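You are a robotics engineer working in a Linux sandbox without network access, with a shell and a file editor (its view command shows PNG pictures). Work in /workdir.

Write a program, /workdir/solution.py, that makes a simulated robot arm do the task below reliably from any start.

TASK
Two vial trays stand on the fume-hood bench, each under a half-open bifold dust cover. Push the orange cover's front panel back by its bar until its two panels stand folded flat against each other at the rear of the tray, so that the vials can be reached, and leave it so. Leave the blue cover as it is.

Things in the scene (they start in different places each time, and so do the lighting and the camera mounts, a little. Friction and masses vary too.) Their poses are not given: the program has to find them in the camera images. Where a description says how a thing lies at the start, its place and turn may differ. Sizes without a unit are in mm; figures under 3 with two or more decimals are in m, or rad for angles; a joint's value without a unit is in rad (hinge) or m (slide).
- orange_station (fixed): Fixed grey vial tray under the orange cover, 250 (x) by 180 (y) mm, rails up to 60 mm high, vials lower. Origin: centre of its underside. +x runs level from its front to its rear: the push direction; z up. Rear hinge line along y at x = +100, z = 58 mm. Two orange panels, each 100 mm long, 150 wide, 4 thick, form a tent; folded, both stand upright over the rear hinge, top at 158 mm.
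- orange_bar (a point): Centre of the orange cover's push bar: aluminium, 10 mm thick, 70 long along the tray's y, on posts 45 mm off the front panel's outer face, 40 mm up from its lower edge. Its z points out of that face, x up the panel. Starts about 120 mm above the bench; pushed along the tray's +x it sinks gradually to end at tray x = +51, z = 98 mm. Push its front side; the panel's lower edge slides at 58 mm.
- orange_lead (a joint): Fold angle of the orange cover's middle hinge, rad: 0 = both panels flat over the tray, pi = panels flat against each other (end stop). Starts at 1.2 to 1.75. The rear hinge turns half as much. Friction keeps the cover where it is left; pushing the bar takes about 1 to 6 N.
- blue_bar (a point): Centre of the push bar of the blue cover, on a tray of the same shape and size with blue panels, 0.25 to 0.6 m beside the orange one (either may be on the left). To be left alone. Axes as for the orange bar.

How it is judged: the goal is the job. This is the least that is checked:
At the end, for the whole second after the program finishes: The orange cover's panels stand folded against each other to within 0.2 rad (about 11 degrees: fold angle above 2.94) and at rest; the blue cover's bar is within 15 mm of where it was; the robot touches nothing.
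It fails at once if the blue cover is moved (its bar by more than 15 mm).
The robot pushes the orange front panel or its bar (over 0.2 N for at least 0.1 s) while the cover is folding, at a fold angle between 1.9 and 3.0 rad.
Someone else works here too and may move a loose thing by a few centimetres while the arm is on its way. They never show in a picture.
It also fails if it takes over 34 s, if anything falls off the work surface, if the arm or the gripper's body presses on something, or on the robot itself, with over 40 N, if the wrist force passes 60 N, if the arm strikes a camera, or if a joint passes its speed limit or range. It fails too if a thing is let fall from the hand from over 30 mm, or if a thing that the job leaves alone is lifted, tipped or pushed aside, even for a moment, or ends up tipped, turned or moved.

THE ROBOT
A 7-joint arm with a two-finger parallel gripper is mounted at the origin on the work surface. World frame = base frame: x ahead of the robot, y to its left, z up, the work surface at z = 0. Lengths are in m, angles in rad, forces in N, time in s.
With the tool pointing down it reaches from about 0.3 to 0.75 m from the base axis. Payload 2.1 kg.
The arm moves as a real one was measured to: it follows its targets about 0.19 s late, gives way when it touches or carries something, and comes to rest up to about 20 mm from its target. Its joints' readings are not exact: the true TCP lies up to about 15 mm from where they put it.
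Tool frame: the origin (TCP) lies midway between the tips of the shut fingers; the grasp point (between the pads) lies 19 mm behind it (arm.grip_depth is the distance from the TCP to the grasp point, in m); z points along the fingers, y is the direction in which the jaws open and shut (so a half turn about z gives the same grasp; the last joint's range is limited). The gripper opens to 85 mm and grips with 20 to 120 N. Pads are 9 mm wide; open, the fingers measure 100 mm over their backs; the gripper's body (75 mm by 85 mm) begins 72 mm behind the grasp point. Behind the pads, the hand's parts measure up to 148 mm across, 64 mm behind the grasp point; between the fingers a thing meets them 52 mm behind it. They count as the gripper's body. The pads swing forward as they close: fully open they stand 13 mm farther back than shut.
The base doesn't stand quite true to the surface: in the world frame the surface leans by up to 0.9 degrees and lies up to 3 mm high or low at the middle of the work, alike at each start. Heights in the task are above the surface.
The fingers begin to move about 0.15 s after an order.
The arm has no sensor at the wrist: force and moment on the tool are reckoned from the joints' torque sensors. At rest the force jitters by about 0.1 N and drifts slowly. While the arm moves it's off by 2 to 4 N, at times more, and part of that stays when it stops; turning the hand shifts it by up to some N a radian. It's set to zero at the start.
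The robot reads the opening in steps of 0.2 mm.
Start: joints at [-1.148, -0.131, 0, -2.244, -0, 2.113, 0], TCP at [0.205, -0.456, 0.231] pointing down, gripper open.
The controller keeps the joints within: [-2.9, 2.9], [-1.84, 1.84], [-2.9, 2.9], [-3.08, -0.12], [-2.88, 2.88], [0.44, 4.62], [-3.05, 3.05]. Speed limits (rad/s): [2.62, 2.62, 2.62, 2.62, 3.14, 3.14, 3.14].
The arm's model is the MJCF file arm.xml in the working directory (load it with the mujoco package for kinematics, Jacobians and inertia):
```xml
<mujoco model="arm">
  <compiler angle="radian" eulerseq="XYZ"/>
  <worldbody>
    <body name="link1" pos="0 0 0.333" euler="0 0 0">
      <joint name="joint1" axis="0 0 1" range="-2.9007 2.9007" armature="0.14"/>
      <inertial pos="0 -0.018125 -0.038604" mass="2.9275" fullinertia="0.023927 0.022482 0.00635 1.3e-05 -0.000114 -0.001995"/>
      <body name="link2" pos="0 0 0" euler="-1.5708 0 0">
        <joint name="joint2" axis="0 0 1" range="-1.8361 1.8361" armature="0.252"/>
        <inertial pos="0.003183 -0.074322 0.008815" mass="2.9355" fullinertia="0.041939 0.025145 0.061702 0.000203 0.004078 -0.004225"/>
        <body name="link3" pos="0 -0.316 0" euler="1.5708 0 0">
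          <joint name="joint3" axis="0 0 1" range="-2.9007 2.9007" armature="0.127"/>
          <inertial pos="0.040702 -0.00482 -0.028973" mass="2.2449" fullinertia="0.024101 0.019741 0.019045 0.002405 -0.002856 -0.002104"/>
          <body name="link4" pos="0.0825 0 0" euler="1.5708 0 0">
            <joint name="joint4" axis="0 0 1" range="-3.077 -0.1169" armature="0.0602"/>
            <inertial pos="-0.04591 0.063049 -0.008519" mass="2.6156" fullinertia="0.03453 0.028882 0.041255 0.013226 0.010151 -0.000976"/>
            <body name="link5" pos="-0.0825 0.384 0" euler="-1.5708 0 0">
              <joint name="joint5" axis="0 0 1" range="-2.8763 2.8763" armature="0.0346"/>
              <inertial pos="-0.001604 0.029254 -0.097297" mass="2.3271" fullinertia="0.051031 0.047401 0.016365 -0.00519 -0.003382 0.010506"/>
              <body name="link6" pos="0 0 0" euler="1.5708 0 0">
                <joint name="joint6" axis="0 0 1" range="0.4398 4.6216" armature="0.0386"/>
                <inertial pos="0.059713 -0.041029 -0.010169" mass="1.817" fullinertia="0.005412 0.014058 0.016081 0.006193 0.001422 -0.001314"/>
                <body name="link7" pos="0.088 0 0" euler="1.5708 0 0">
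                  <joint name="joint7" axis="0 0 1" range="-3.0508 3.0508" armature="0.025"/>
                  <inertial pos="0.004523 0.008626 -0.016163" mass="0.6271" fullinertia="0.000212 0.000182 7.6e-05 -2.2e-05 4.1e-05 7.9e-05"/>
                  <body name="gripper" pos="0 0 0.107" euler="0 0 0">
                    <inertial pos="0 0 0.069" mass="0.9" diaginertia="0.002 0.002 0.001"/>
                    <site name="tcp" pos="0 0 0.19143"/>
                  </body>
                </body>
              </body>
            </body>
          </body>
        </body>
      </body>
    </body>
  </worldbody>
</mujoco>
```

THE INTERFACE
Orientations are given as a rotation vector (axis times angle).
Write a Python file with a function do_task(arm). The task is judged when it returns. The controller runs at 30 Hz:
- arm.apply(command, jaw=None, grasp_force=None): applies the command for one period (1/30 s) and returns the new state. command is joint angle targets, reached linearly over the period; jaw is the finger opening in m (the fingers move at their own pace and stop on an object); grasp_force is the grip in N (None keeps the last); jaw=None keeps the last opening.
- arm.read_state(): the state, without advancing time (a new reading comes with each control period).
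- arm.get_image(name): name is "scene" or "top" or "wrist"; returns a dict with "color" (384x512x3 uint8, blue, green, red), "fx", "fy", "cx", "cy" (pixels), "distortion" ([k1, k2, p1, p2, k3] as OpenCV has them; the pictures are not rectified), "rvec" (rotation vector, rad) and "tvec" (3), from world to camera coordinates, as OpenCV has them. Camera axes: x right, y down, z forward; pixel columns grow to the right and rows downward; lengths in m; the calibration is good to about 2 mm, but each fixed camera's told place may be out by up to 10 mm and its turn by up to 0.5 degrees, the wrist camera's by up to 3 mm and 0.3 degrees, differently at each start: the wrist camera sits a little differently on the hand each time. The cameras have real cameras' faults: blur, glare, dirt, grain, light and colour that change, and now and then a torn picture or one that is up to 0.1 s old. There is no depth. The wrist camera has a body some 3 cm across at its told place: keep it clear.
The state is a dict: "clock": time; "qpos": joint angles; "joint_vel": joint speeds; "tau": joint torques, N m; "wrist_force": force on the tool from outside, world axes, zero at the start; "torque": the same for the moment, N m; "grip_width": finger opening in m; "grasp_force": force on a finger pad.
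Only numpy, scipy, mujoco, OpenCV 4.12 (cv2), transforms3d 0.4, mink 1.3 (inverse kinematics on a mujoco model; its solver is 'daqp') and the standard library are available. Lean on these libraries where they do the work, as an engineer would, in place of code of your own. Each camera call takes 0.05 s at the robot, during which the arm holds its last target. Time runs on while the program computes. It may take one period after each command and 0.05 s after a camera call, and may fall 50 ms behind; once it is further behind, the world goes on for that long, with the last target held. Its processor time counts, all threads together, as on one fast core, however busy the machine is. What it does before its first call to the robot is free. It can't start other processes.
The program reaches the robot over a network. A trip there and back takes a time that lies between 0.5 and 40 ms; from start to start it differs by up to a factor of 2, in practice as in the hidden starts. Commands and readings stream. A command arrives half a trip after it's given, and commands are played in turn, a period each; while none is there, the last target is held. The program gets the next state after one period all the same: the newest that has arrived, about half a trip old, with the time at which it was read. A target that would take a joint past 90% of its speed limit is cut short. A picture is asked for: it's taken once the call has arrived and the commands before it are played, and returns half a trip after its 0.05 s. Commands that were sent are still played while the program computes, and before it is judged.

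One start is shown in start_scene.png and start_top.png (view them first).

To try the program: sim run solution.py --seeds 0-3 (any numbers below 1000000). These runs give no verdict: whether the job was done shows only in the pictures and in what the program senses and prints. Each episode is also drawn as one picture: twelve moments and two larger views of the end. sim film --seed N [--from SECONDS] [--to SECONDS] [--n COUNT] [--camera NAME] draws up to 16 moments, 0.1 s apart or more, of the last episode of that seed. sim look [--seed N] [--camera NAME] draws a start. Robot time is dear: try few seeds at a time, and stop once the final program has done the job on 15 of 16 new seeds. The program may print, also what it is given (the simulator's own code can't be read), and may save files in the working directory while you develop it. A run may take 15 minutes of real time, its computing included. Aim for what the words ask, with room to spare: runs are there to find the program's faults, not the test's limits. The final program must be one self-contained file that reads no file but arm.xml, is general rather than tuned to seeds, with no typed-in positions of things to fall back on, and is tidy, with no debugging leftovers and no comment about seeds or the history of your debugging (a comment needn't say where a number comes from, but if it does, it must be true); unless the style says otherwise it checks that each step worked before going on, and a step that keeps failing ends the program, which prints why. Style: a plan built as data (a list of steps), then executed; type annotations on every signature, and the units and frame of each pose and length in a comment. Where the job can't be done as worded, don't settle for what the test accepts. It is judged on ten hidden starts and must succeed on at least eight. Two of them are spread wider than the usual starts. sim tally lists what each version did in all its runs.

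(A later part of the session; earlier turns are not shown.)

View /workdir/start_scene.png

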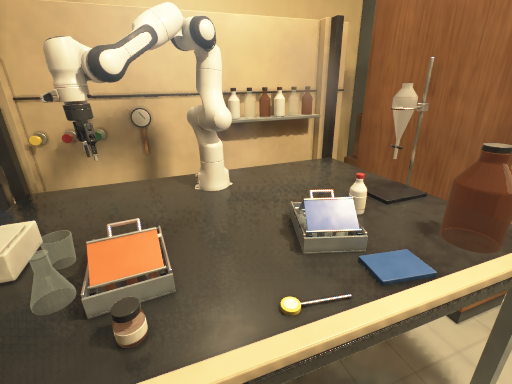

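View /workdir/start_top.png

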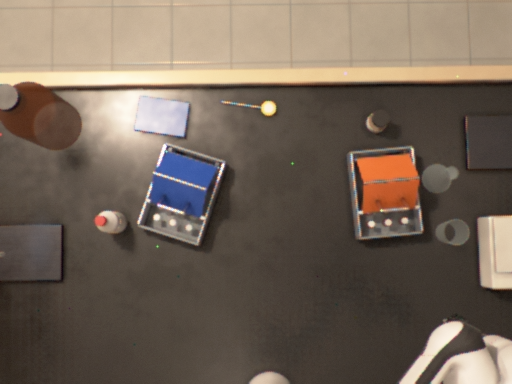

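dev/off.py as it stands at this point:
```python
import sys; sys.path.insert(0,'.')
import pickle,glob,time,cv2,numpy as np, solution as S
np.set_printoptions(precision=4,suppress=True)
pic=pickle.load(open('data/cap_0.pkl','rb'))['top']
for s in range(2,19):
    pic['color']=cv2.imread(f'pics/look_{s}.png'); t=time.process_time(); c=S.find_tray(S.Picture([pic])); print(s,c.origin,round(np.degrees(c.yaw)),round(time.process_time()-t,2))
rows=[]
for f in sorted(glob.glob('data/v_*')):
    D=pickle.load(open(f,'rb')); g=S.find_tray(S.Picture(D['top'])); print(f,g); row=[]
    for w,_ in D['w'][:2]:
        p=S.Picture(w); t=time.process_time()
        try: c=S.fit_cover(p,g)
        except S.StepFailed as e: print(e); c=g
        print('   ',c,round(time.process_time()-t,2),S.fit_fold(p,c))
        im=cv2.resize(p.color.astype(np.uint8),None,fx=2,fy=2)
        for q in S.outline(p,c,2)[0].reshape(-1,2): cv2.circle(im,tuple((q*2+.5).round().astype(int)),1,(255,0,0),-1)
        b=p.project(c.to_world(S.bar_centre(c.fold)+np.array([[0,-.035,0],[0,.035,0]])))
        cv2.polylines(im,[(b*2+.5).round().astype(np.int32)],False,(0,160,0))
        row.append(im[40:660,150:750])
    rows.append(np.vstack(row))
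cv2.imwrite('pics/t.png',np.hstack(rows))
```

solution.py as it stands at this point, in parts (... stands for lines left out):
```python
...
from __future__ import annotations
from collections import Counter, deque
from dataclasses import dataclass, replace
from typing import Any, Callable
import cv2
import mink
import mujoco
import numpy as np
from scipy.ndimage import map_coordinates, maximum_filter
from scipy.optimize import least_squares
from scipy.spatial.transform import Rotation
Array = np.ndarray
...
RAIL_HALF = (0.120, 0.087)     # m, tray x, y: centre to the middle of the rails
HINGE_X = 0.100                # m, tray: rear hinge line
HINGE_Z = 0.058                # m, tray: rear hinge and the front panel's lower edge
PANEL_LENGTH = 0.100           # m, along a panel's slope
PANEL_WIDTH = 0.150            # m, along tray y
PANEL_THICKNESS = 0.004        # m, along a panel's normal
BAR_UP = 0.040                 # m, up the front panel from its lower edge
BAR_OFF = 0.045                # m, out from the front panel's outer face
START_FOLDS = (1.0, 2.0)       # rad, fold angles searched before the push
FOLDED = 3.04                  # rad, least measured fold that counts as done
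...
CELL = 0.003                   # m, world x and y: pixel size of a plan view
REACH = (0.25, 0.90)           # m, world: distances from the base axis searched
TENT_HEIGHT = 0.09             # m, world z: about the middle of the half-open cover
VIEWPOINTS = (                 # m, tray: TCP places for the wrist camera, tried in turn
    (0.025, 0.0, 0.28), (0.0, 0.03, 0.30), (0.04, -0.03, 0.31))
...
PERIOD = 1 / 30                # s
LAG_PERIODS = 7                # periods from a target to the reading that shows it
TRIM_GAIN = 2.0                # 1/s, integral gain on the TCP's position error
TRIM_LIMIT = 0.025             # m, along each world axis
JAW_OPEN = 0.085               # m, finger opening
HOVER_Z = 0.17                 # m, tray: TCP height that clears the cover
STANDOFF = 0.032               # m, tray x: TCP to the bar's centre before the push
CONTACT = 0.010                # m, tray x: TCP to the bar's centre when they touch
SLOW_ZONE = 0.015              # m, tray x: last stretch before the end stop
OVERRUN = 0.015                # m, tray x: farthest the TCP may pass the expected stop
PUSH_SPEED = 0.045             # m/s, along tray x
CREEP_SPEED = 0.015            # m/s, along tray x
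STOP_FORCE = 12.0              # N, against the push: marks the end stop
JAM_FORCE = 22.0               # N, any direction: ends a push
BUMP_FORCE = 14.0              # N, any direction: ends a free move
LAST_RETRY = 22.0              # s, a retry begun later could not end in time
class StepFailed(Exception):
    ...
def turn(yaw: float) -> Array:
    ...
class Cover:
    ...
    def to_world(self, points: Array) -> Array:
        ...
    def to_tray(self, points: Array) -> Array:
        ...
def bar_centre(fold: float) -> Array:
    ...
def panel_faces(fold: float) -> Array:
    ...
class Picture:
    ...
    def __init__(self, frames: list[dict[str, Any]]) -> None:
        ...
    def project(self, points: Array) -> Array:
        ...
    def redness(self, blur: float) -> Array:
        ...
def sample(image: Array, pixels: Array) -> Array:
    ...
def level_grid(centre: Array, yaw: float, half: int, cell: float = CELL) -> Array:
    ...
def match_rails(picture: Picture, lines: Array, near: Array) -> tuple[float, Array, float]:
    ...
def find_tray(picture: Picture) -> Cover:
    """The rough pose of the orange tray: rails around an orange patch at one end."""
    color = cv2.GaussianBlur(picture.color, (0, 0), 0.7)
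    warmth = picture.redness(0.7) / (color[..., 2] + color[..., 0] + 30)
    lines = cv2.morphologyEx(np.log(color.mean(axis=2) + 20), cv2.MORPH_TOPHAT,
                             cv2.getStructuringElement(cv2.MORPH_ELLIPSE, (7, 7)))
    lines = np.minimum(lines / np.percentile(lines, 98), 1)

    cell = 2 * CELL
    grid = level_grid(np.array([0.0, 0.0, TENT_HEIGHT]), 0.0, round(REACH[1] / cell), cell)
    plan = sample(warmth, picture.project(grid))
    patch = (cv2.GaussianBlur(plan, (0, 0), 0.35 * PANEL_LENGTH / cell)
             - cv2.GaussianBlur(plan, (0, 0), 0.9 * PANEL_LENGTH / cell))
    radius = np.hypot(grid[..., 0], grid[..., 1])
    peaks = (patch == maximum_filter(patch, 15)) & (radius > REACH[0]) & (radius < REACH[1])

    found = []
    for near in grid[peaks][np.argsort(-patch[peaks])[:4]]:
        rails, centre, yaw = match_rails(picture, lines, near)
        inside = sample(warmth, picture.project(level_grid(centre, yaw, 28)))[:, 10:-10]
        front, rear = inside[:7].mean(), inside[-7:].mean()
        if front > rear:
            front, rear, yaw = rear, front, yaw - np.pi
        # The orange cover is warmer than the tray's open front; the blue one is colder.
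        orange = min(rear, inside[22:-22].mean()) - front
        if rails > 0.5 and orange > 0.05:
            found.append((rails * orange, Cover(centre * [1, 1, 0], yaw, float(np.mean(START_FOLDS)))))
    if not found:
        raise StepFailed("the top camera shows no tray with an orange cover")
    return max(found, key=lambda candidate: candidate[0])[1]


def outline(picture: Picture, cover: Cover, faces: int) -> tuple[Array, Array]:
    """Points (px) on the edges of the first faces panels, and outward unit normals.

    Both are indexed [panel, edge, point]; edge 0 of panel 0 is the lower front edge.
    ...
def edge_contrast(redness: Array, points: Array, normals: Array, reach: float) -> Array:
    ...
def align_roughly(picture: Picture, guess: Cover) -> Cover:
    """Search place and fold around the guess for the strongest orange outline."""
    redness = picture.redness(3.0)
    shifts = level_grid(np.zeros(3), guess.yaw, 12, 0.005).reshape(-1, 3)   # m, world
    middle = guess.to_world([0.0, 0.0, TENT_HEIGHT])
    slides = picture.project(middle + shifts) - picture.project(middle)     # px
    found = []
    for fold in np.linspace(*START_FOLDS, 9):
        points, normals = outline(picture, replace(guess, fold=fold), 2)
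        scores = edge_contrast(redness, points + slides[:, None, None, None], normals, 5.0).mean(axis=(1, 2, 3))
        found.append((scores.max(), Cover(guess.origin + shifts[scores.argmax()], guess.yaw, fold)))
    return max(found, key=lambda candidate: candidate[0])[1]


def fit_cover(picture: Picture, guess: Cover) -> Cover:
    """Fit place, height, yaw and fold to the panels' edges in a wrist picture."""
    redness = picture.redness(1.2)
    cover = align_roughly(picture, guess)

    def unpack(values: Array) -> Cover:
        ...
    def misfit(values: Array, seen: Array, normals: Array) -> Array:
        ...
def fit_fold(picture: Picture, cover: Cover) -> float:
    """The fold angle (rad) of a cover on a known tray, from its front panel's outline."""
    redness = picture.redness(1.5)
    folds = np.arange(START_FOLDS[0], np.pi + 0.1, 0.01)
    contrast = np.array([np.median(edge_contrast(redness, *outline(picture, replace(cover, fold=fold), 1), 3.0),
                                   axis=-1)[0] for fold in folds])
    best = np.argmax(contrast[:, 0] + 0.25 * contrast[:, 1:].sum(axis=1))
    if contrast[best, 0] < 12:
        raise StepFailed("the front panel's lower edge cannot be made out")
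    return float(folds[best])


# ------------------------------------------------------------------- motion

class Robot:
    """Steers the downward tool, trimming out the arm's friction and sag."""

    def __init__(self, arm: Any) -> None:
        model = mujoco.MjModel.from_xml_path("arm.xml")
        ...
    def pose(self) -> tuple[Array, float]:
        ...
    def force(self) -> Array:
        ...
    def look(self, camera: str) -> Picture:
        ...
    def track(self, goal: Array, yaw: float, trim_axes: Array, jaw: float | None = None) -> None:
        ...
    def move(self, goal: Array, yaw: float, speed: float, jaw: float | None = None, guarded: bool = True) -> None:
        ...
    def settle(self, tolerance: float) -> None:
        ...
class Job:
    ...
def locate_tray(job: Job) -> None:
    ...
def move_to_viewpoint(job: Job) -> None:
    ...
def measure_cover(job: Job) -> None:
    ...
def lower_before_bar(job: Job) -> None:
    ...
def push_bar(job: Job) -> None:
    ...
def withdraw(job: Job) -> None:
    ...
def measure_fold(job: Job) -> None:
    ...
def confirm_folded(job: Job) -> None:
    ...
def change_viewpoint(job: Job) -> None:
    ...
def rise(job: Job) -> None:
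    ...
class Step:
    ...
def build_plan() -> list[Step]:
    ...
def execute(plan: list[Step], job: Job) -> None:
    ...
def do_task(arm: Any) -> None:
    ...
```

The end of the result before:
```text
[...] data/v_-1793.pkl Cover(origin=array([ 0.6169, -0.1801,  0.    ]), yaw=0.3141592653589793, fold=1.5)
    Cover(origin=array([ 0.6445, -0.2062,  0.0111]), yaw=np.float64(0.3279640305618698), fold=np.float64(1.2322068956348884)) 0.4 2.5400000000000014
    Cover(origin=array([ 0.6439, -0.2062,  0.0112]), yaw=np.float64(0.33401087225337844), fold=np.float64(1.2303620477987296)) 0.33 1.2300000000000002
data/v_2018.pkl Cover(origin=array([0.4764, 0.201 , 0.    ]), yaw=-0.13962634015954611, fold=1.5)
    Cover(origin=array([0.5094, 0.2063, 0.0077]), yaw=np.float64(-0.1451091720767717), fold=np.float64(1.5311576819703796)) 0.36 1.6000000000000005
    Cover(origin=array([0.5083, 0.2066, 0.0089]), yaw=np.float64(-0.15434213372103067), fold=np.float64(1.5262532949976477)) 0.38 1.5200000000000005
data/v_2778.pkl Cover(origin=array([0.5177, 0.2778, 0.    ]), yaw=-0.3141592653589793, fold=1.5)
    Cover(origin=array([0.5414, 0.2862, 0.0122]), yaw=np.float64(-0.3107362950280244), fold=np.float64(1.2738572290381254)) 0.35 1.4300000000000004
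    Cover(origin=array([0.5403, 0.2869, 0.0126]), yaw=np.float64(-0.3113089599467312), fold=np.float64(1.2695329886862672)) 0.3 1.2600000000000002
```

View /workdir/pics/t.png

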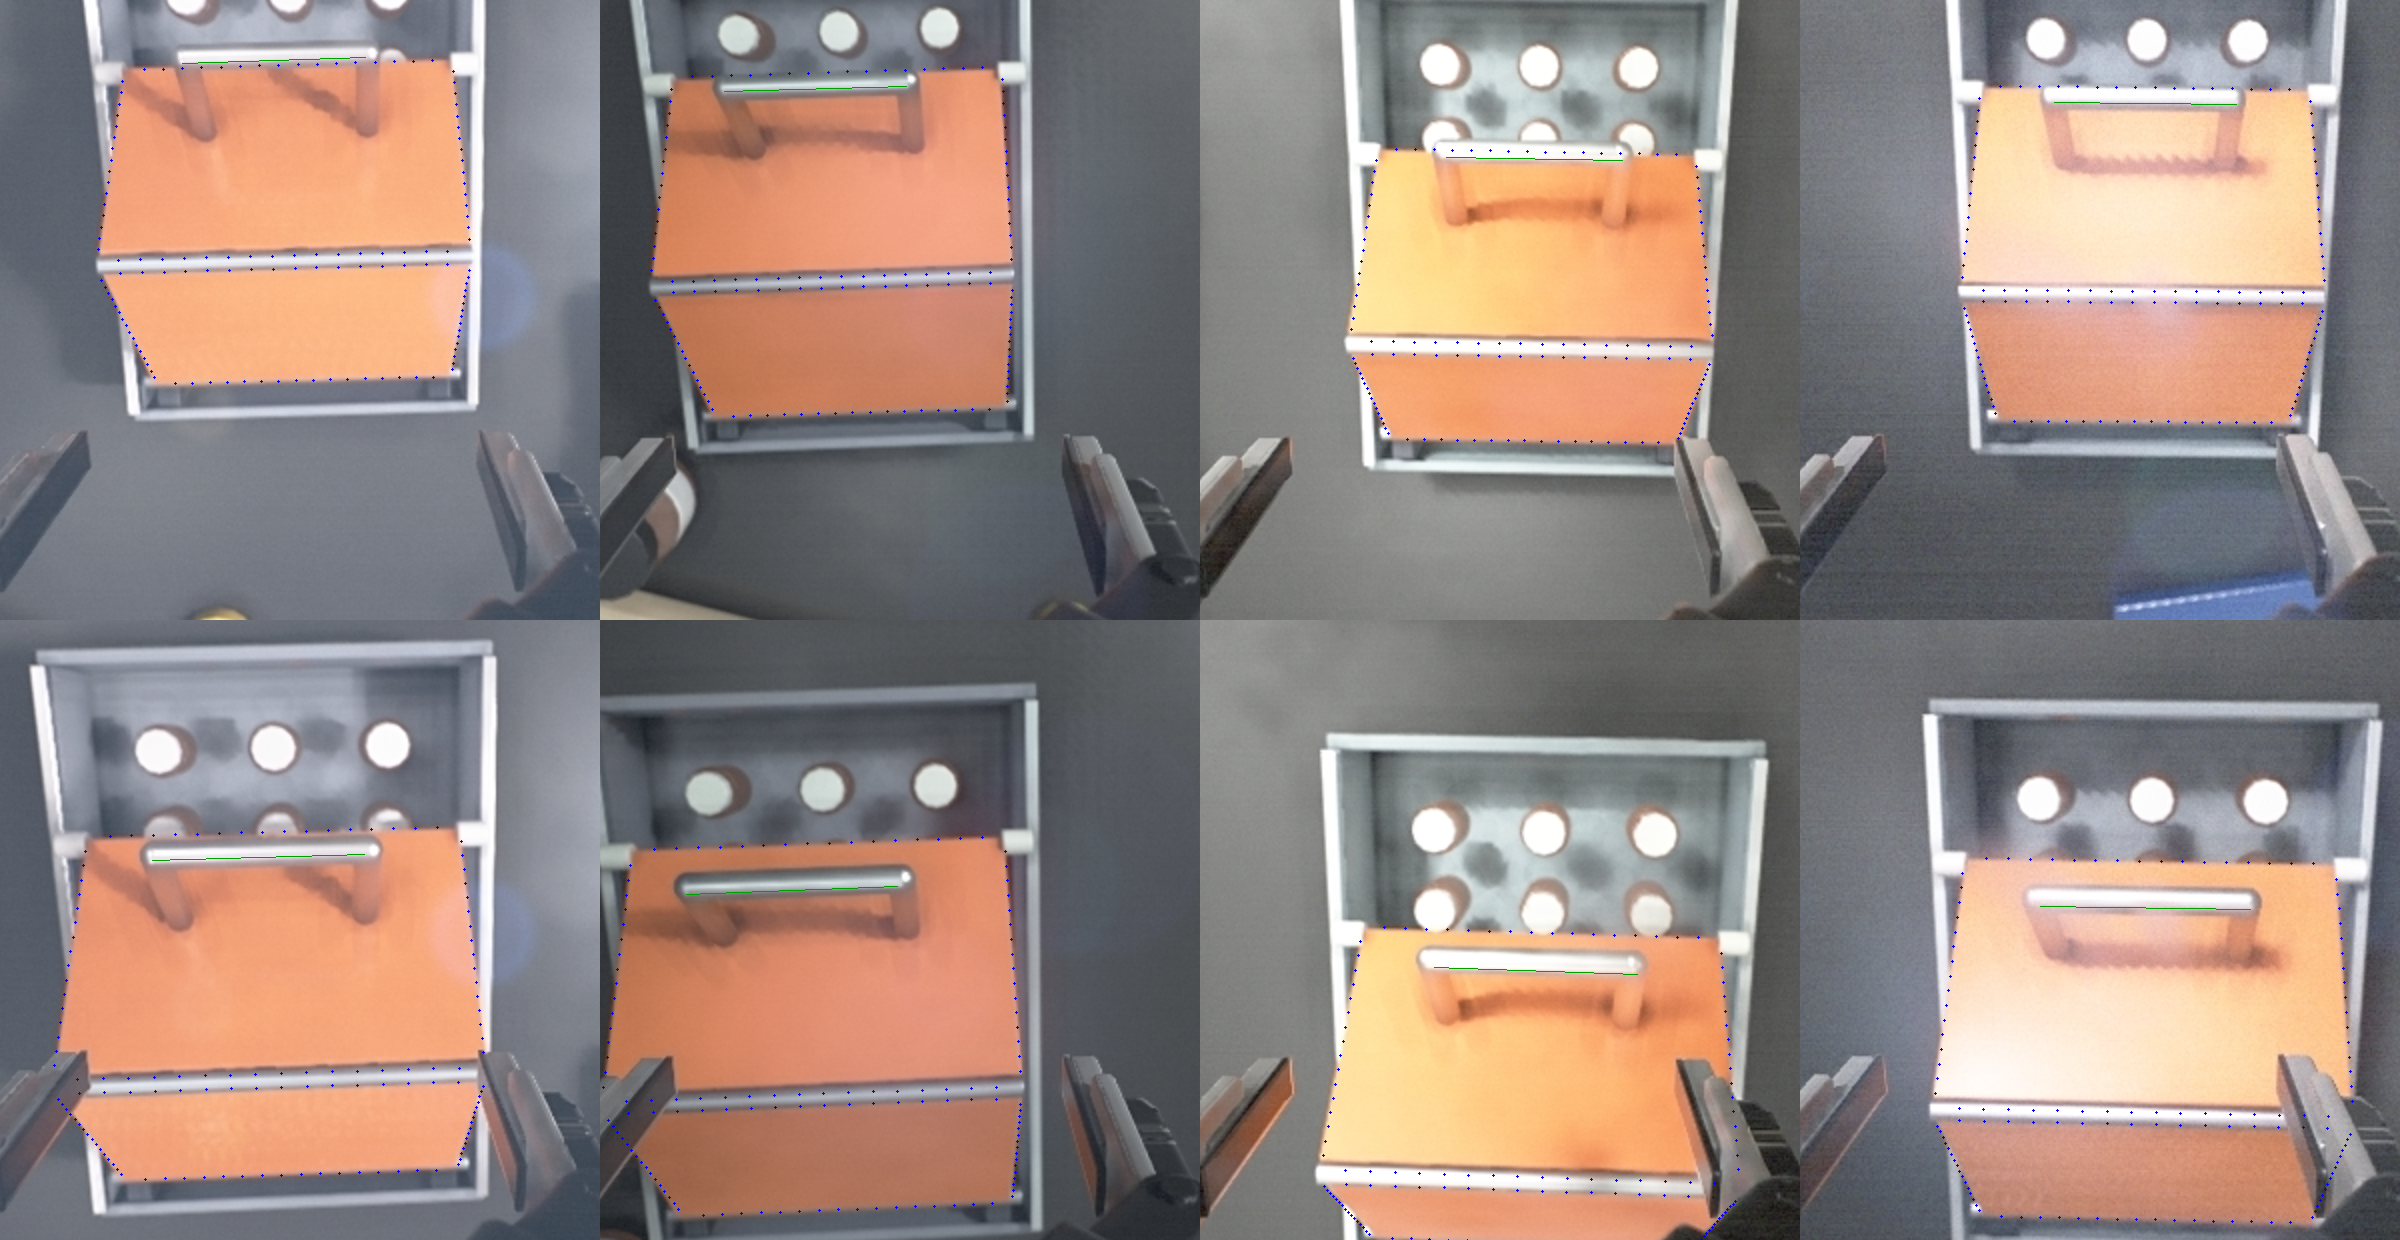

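```bash
cd /workdir; python - <<'E'
s=open('solution.py').read()
a=s.index("    folds = np.arange(START_FOLDS[0], np.pi + 0.1"); b=s.index("# ------------------------------------------------------------------- motion")
s=s[:a]+'''    found = []
    for fold in np.arange(START_FOLDS[0], np.pi + 0.1, 0.01):
        (points,), (normals,) = outline(picture, replace(cover, fold=fold), 1)
        contrast = edge_contrast(redness, points, normals, 2.0)
        # Nothing orange lies ahead of the lower edge, which tells it from the ridge.
        ahead = np.max([sample(redness, points[0] + gap * normals[0]) for gap in (2, 8, 14)], axis=0)
        lower = sample(redness, points[0] - 2 * normals[0]) - ahead
        found.append((lower.clip(0).mean() + 0.5 * contrast[1:].mean(axis=1).sum(), np.percentile(lower, 80), fold))
    _, clarity, fold = max(found)
    if clarity < 12:
        raise StepFailed("the front panel's lower edge cannot be made out")
    return float(fold)


'''+s[b:]
open('solution.py','w').write(s)
E
python dev/off.py | tail -12
cat > dev/mk.sh <<'E'
cat solution.py > dev/logged.py
cat >> dev/logged.py <<'F'

import pickle, time
_do=do_task
class Spy:
    def __init__(s,a): s.a=a; s.grip_depth=a.grip_depth; s.log=[]; s.pics=[]
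    def read_state(s): return s.a.read_state()
    def apply(s,q,jaw=None):
        st=s.a.apply(q,jaw=jaw); s.log.append((np.array(q),st)); return st
    def get_image(s,n):
        p=s.a.get_image(n); s.pics.append((n,p)); return p
_plan=build_plan
EV=[]
def build_plan():
    def wrap(st):
        def run(job):
            try: st.run(job)
            finally:
                c=job.cover; r=job.robot
                if c is not None:
                    EV.append((st.name,r.state['clock'],c.origin,c.yaw,c.fold))
                    if st.name[:4] in('meas','lowe','push'): print(f"{r.state['clock']:5.1f} {st.name:21s} tcp {(c.to_tray(r.pose()[0])*1e3).round(1)} F {(r.force()@turn(c.yaw)).round(1)} fold {c.fold:.2f} o {c.origin.round(3)} yaw {c.yaw:.2f}")
        return replace(st,run=run)
    return [wrap(s) for s in _plan()]
def do_task(arm):
    s=Spy(arm)
    try: _do(s)
    finally:
        for n in('top','scene'): s.get_image(n)
        f='data/r_%d.pkl'%time.time(); pickle.dump((s.log,s.pics,EV),open(f+str(abs(int(EV[0][2][1]*1e4))),'wb'))
F
E
sh dev/mk.sh; sim run dev/logged.py --seeds 0,4,6
```

```text
data/v_-1245.pkl Cover(origin=array([ 0.5648, -0.123 ,  0.    ]), yaw=0.5235987755982988, fold=1.5)
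    Cover(origin=array([ 0.5701, -0.1357,  0.0095]), yaw=np.float64(0.5364257964374176), fold=np.float64(1.4676119540515804)) 0.38 1.4600000000000004
    Cover(origin=array([ 0.5695, -0.1358,  0.01  ]), yaw=np.float64(0.532833613659587), fold=np.float64(1.4385195072529846)) 0.38 1.4300000000000004
data/v_-1793.pkl Cover(origin=array([ 0.6169, -0.1801,  0.    ]), yaw=0.3141592653589793, fold=1.5)
    Cover(origin=array([ 0.6445, -0.2062,  0.0111]), yaw=np.float64(0.3279640305618698), fold=np.float64(1.2322068956348884)) 0.33 1.2200000000000002
    Cover(origin=array([ 0.6439, -0.2062,  0.0112]), yaw=np.float64(0.33401087225337844), fold=np.float64(1.2303620477987296)) 0.31 1.2300000000000002
data/v_2018.pkl Cover(origin=array([0.4764, 0.201 , 0.    ]), yaw=-0.13962634015954611, fold=1.5)
    Cover(origin=array([0.5094, 0.2063, 0.0077]), yaw=np.float64(-0.1451091720767717), fold=np.float64(1.5311576819703796)) 0.38 1.5200000000000005
    Cover(origin=array([0.5083, 0.2066, 0.0089]), yaw=np.float64(-0.15434213372103067), fold=np.float64(1.5262532949976477)) 0.42 1.5200000000000005
data/v_2778.pkl Cover(origin=array([0.5177, 0.2778, 0.    ]), yaw=-0.3141592653589793, fold=1.5)
    Cover(origin=array([0.5414, 0.2862, 0.0122]), yaw=np.float64(-0.3107362950280244), fold=np.float64(1.2738572290381254)) 0.4 1.2700000000000002
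    Cover(origin=array([0.5403, 0.2869, 0.0126]), yaw=np.float64(-0.3113089599467312), fold=np.float64(1.2695329886862672)) 0.48 1.2600000000000002
seed 0: ran (15.26 s, 0.13 s of it while the program computed)
  peaks (forces smoothed over 0.04 s; joint_speed as a share of its limit): {'wrist_N': 13.95, 'joint_speed': 0.33}
  printed:
      3.4 measure the cover     tcp [9.400e+00 1.000e-01 2.639e+02] F [-2.6 -1.7 -0.9] fold 1.70 o [0.616 0.137 0.01 ] yaw -0.50
      6.1 lower before the bar  tcp [-75.9  -2.8 100.2] F [-3.5 -1.  -0.8] fold 1.70 o [0.616 0.137 0.01 ] yaw -0.50
     10.7 push the bar          tcp [29.3  0.3 80.9] F [-15.7  -1.9   5.5] fold 1.70 o [0.616 0.137 0.01 ] yaw -0.50
     13.7 measure the fold      tcp [ 24.8   1.7 277.5] F [-3.9 -2.2 -0.8] fold 3.15 o [0.616 0.137 0.01 ] yaw -0.50
    The orange cover is folded: 3.15 rad by the wrist camera.
seed 4: ran (15.69 s, 0.13 s of it while the program computed)
  peaks (forces smoothed over 0.04 s; joint_speed as a share of its limit): {'wrist_N': 10.75, 'joint_speed': 0.33}
  printed:
      3.5 measure the cover     tcp [  4.6 -15.  267.8] F [2.  2.  0.8] fold 1.50 o [0.62  0.176 0.006] yaw -0.74
      6.8 lower before the bar  tcp [-82.4  -0.6  98.6] F [1.8 1.3 0.1] fold 1.50 o [0.62  0.176 0.006] yaw -0.74
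     11.2 push the bar          tcp [31.3 -0.8 80.7] F [-10.3  -0.2   3.3] fold 1.50 o [0.62  0.176 0.006] yaw -0.74
     14.1 measure the fold      tcp [ 25.6   5.8 280.5] F [2.  1.6 0.1] fold 3.15 o [0.62  0.176 0.006] yaw -0.74
    The orange cover is folded: 3.15 rad by the wrist camera.
seed 6: ran (15.77 s, 0.12 s of it while the program computed)
  peaks (forces smoothed over 0.04 s; joint_speed as a share of its limit): {'wrist_N': 12.71, 'joint_speed': 0.35}
  printed:
      3.7 measure the cover     tcp [  5.3 -14.2 261.8] F [-1.6 -1.9 -0.6] fold 1.28 o [0.541 0.286 0.012] yaw -0.31
      6.4 lower before the bar  tcp [-90.8  -2.7 100.4] F [-3.  -0.3  0.3] fold 1.28 o [0.541 0.286 0.012] yaw -0.31
     11.3 push the bar          tcp [31.9  0.5 80.7] F [-15.1  -0.1   5.1] fold 1.28 o [0.541 0.286 0.012] yaw -0.31
     14.2 measure the fold      tcp [ 25.1   0.9 277.6] F [-2.6 -1.2 -0.8] fold 3.16 o [0.541 0.286 0.012] yaw -0.31
    The orange cover is folded: 3.16 rad by the wrist camera.
seed 0 drawn, picture: /workdir/pics/film_9_0.png
seed 4 drawn, picture: /workdir/pics/film_9_4.png
seed 6 drawn, picture: /workdir/pics/film_9_6.png
3 run
```

View /workdir/pics/film_9_0.png

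```bash
cd /workdir; cat > dev/show.py <<'E'
import sys; sys.path.insert(0,'.')
import pickle,glob,cv2,numpy as np, solution as S, mujoco
np.set_printoptions(precision=1,suppress=True)
m=mujoco.MjModel.from_xml_path('arm.xml'); d=mujoco.MjData(m)
def fk(q): d.qpos[:]=q; mujoco.mj_kinematics(m,d); return d.site_xpos[0].copy()
n=int(sys.argv[1]); T=[]
for k,f in enumerate(sorted(glob.glob('data/r_*'))[-n:]):
    log,pics,EV=pickle.load(open(f,'rb')); c=S.Cover(*EV[-1][2:])
    t0=[e[1] for e in EV if e[0].startswith('lower')][0]; t1=[e[1] for e in EV if e[0].startswith('withd')][0]
    if len(sys.argv)>2 and k<int(sys.argv[2]):
      for q,st in log[::4]:
        if t0-.3<st['clock']<t1: print(round(st['clock'],2),c.to_tray(fk(q))*1e3,c.to_tray(fk(st['qpos']))*1e3,st['wrist_force']@S.turn(c.yaw))
    w=[p for n_,p in pics if n_=='wrist'][-3:]; p=S.Picture(w)
    im=cv2.resize(p.color.astype(np.uint8),None,fx=2,fy=2)
    for q in S.outline(p,c,1)[0].reshape(-1,2): cv2.circle(im,tuple((q*2+.5).round().astype(int)),1,(255,0,0),-1)
    sc=S.Picture([pics[-1][1]]); u=sc.project(c.to_world([0.05,0,.08])).astype(int)
    T.append(np.vstack([im[200:600,200:700],cv2.resize(cv2.getRectSubPix(pics[-1][1]['color'],(166,133),u.astype(float).tolist()),(500,400))]))
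while len(T)%4: T.append(T[0]*0)
cv2.imwrite('pics/t.png',np.vstack([np.hstack(T[i:i+4]) for i in range(0,len(T),4)]))
E
python dev/show.py 3 2
```

View /workdir/pics/t.png

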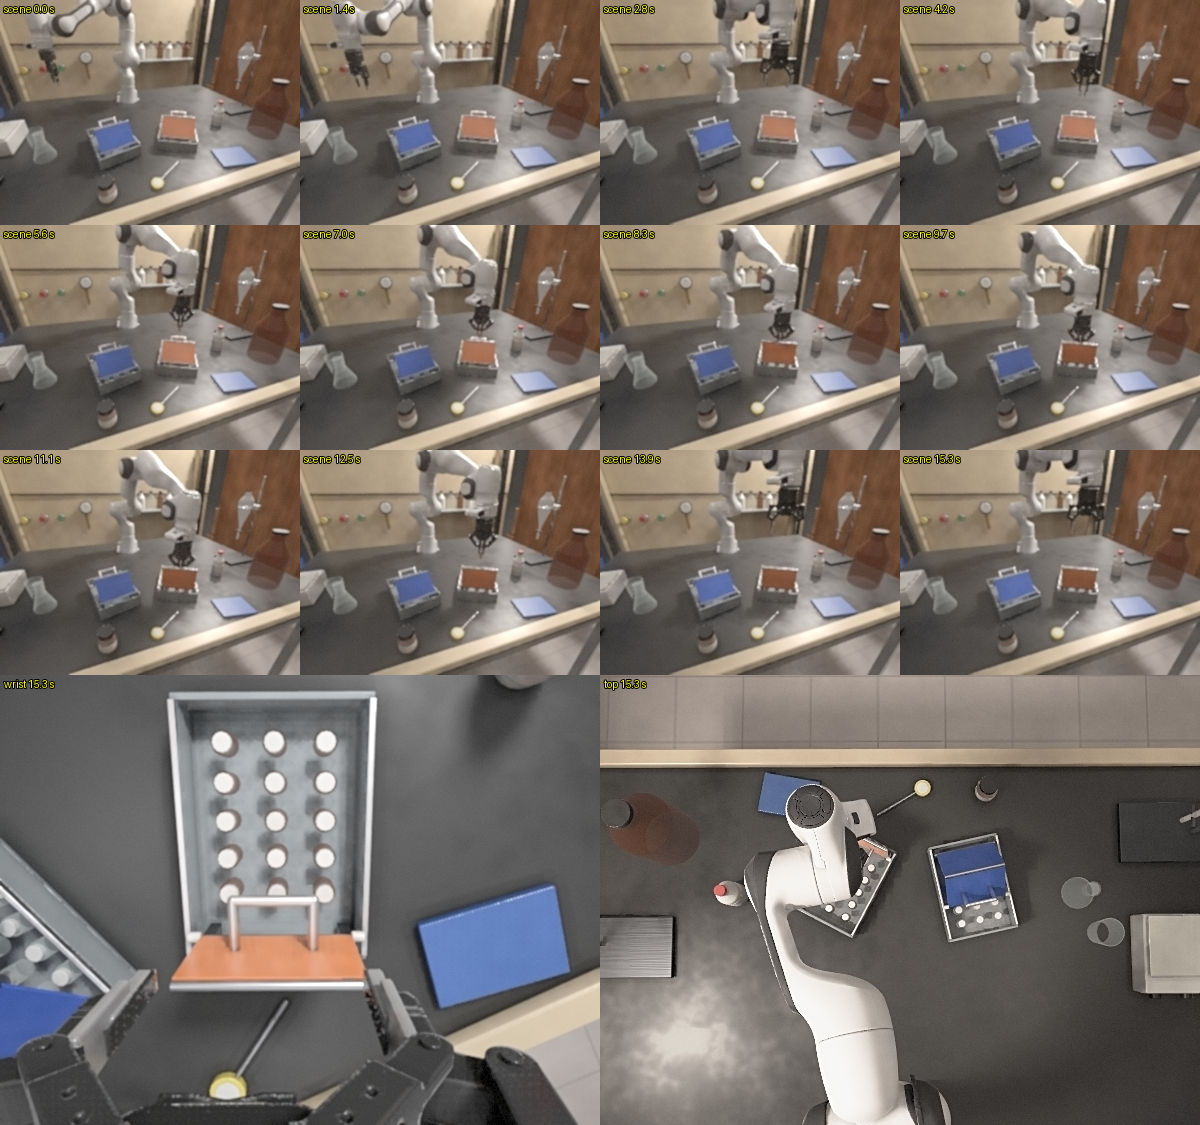

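```text
5.94 [-76.   -1.2 105.3] [-76.   -2.8 105.8] [-2.1 -2.4 -1.2]
6.08 [-76.   -1.2 105.3] [-75.9  -2.8 100.5] [-3.4 -1.  -1. ]
6.21 [-72.9  -0.6 106. ] [-75.8  -2.7 100.2] [-3.2 -0.9 -1. ]
6.34 [-66.9   0.1 106.9] [-75.7  -2.6 100.3] [-3.3 -0.7 -1. ]
6.47 [-60.9   0.8 107.1] [-73.9  -2.4 101.3] [-3.9 -1.  -0.8]
6.61 [-54.9   1.4 106.6] [-69.2  -1.9 103.7] [-4.1 -1.7 -0.9]
6.74 [-48.9   1.8 105.3] [-63.5  -1.4 104.4] [-6.6 -1.5 -0.3]
6.88 [-42.9   2.1 103.8] [-59.   -1.2 103.4] [-7.  -2.2  0.5]
7.01 [-36.9   2.4 102.3] [-53.3  -1.  102.2] [-5.9 -3.6  0.3]
7.14 [-30.9   2.7 100.7] [-47.   -0.6 100.5] [-6.1 -2.4  1.2]
7.28 [-24.9   2.8  99.3] [-40.4  -0.   98.6] [-4.3 -2.   0. ]
7.41 [-18.9   2.7  98. ] [-33.9   0.5  96.6] [-4.2 -3.  -0.1]
7.54 [-12.9   2.5  96.8] [-27.4   1.   94.8] [-4.2 -1.8 -0.2]
7.67 [-6.9  2.2 95.7] [-21.1   1.3  93. ] [-4.4 -1.2 -0.5]
7.81 [-0.9  1.9 94.6] [-15.1   1.3  91.3] [-4.3 -1.4 -1. ]
7.94 [ 5.1  1.5 93.5] [-9.3  1.2 89.7] [-4.4 -1.9 -1.3]
8.07 [11.1  1.2 92.4] [-3.5  1.2 88.1] [-4.4 -0.9 -0.8]
8.21 [17.1  0.9 91.2] [ 2.2  1.2 86.5] [-5.  -1.9 -0.7]
8.34 [23.1  0.6 89.9] [ 8.2  1.2 85.2] [-5.1 -2.5  0.1]
8.47 [27.1  0.3 89.1] [14.4  1.1 84.2] [-4.4 -1.7 -1. ]
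8.61 [29.1 -0.  88.7] [19.9  1.1 83.1] [-4.4 -1.7 -1.5]
8.74 [31.1 -0.3 88.2] [23.2  1.1 82.2] [-4.7 -1.6 -1.2]
8.88 [33.1 -0.6 87.8] [25.2  1.1 81.6] [-4.9 -1.3 -1.3]
9.01 [35.1 -0.9 87.3] [27.   1.1 81.4] [-5.1 -2.4 -0.9]
9.14 [37.1 -1.2 86.7] [28.7  0.8 81.2] [-7.  -1.6 -0.3]
9.28 [39.1 -1.4 86. ] [28.7  0.8 81.2] [-7.2 -1.9  0.4]
9.41 [41.1 -1.6 85.5] [28.7  0.8 81.2] [-7.7 -1.9  0.5]
9.54 [43.1 -1.8 85.1] [28.8  0.8 81.1] [-8.3 -1.9  0.7]
9.68 [45.1 -2.  84.6] [28.9  0.7 81.1] [-9.3 -2.4  1.5]
9.81 [47.1 -2.2 84.2] [28.9  0.6 81.1] [-10.   -2.3   2. ]
9.94 [49.1 -2.4 83.7] [29.   0.6 81.1] [-10.8  -2.3   2.9]
10.07 [51.1 -2.5 83.2] [29.1  0.5 81. ] [-12.1  -2.2   3.2]
10.21 [53.1 -2.6 82.8] [29.1  0.4 81. ] [-12.8  -2.    3.6]
10.34 [55.1 -2.7 82.3] [29.2  0.4 81. ] [-13.4  -2.1   4.2]
10.47 [57.1 -2.8 81.9] [29.2  0.3 81. ] [-14.3  -1.7   4.5]
10.61 [59.1 -2.9 81.4] [29.3  0.3 80.9] [-15.2  -1.8   5. ]
10.74 [60.3 -3.  81.1] [29.3  0.3 80.9] [-16.   -1.8   5.6]
10.88 [53.9 -2.7 81.3] [29.2  0.3 80.9] [-16.2  -2.    6.4]
11.01 [41.9 -2.4 81.6] [29.1  0.5 80.9] [-14.5  -3.3   5.7]
11.14 [27.8 -2.2 82.1] [28.5  0.6 80.7] [-10.1  -3.8   6.7]
11.28 [15.  -2.4 82.5] [27.6  0.9 80.2] [-4.8 -3.6  1.5]
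11.41 [ 7.1 -2.6 82.7] [24.   1.6 76.1] [-2.7 -1.9 -0.6]
11.54 [ 5.9 -2.7 84.8] [15.8  1.7 72.3] [-2.4 -1.  -0.5]
11.68 [ 5.9 -2.7 99. ] [10.5  1.9 73.1] [-2.9 -1.9 -1.4]
11.81 [  5.9  -2.7 121.2] [12.1  3.7 81.7] [-2.7 -1.6 -2.6]
11.94 [  5.9  -2.7 145. ] [13.2  4.6 98.4] [-2.3 -1.  -2.1]
12.07 [  5.9  -2.7 164. ] [ 11.6   3.2 122.2] [-2.7 -1.4 -1.4]
12.21 [  5.9  -2.7 171.8] [ 10.5   2.3 147.4] [-3.1 -1.4 -0.8]
12.34 [  5.9  -2.7 171.8] [  9.9   1.8 164. ] [-3.9 -1.3  0.8]
6.19 [-90.6  -1.  105.5] [-90.8  -2.7 106.6] [-2.5 -1.1 -0.3]
6.33 [-90.6  -1.  105.5] [-90.8  -2.7 100.8] [-2.7 -0.   0.4]
6.46 [-87.5  -0.5 104.9] [-90.7  -2.6 100.4] [-3.  -0.8  0.6]
6.59 [-81.5   0.2 105.5] [-90.3  -2.4 100.5] [-3.3 -0.5  0.2]
6.72 [-75.5   0.9 105.8] [-88.5  -3.  101. ] [-3.  -0.1 -0.3]
6.86 [-69.5   1.8 106.7] [-83.8  -3.1 102.6] [-3.6 -0.4 -0.5]
6.99 [-63.5   2.5 106.4] [-77.9  -2.2 103.9] [-5.5 -1.4 -0.2]
7.12 [-57.5   3.  105.6] [-74.9  -2.  103.5] [-7.4 -3.8  2.6]
7.26 [-51.5   3.5 104.7] [-70.3  -1.9 103. ] [-6.1 -3.3  2.5]
7.39 [-45.5   4.  103.8] [-63.8  -1.8 102. ] [-5.5 -3.9  2. ]
7.53 [-39.5   4.5 102.8] [-56.5  -1.4 100.6] [-4.7 -3.4  1.2]
7.66 [-33.5   4.8 101.9] [-49.6  -0.3  98.9] [-4.4 -2.5  1.7]
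7.79 [-27.5   4.7 101. ] [-43.    1.   97.4] [-4.7 -2.3  0.6]
7.92 [-21.5   4.4 100.2] [-36.7   2.   96.1] [-4.6 -1.2  1.3]
8.06 [-15.5   3.8  99.3] [-30.8   2.3  94.8] [-5.6 -2.1 -0.2]
8.19 [-9.5  3.2 98.3] [-24.7   2.2  93.2] [-5.  -2.1 -0.5]
8.32 [-3.5  2.6 97.4] [-18.8   2.1  91.7] [-5.4 -0.8 -1.1]
8.46 [ 2.5  2.1 96.4] [-12.7   2.   90.5] [-5.8 -0.9 -1. ]
8.59 [ 8.5  1.5 95.2] [-6.5  2.  89.9] [-5.1 -0.6 -0. ]
8.72 [14.5  1.  93.7] [-0.1  1.8 89.3] [-4.8 -0.1 -0. ]
8.86 [20.5  0.5 91.9] [ 6.1  1.6 88.3] [-4.9 -1.2 -0.2]
8.99 [26.5  0.1 89.9] [12.2  1.4 86.9] [-4.6  0.6 -0.3]
9.12 [28.5 -0.2 89.1] [18.3  1.2 85.1] [-3.7 -0.2 -1. ]
9.26 [30.5 -0.5 88.3] [22.8  1.3 83.6] [-3.3 -1.9 -0.2]
9.39 [32.5 -0.9 87.6] [25.4  1.2 82.8] [-3.  -2.6 -0.7]
9.53 [34.5 -1.2 86.9] [27.2  1.2 82.2] [-3.2 -2.4 -0.4]
9.66 [36.5 -1.5 86.2] [28.9  1.1 81.7] [-2.9 -1.4 -0.2]
9.79 [38.5 -1.8 85.5] [30.8  1.1 81. ] [-3.5 -1.3 -0.3]
9.93 [40.5 -2.1 84.9] [31.3  1.  80.9] [-5.9 -0.2 -0.6]
10.06 [42.5 -2.3 84.7] [31.3  1.  80.9] [-6.7  0.3  0.4]
10.19 [44.5 -2.6 84.3] [31.4  0.9 80.8] [-7.7  0.3  1.6]
10.32 [46.5 -2.8 83.9] [31.5  0.8 80.8] [-8.7  0.2  1.9]
10.46 [48.5 -3.  83.5] [31.6  0.8 80.8] [-9.8  0.2  2.4]
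10.59 [50.5 -3.2 83.1] [31.6  0.7 80.8] [-10.9   0.3   3. ]
10.72 [52.5 -3.4 82.7] [31.7  0.6 80.8] [-12.3   0.4   3.7]
10.86 [54.5 -3.6 82.3] [31.8  0.6 80.7] [-13.2   0.3   4.1]
10.99 [56.5 -3.7 81.9] [31.8  0.6 80.7] [-14.2   0.    4.2]
11.12 [58.5 -3.9 81.5] [31.8  0.5 80.7] [-14.8  -0.3   4.6]
11.26 [60.5 -4.  81.2] [31.9  0.5 80.7] [-15.1  -0.1   5.1]
11.39 [55.9 -3.8 81.3] [31.9  0.5 80.7] [-15.6  -0.5   5.6]
11.53 [44.9 -3.4 81.6] [31.7  0.6 80.7] [-13.8  -1.5   5.4]
11.66 [31.1 -3.2 82. ] [31.3  0.8 80.5] [-10.2  -2.7   6.6]
11.79 [18.3 -3.3 82.3] [30.6  0.8 80.4] [-3.4 -1.7  2.5]
11.93 [10.2 -3.5 82.5] [26.9  0.6 76.6] [-2.  -1.2  0.4]
12.06 [ 9.  -3.5 84.7] [18.7  0.5 72.6] [-2.9 -1.4  0.5]
12.19 [ 9.  -3.5 98.9] [13.2  0.8 73.1] [-3.1 -2.1 -1.4]
12.32 [  9.   -3.5 121.1] [14.6  3.  81.4] [-3.4 -2.3 -0. ]
12.46 [  9.   -3.5 145. ] [15.5  3.8 98.1] [-2.5 -0.8 -0.4]
12.59 [  9.   -3.5 164.1] [ 14.    2.4 122.1] [-1.5 -1.4 -0.8]
12.72 [  9.   -3.5 171.9] [ 13.2   1.5 147.4] [-2.7 -0.4 -0.6]
12.86 [  9.   -3.5 171.9] [ 12.6   1.  164.1] [-3.  -0.1 -0.1]
```

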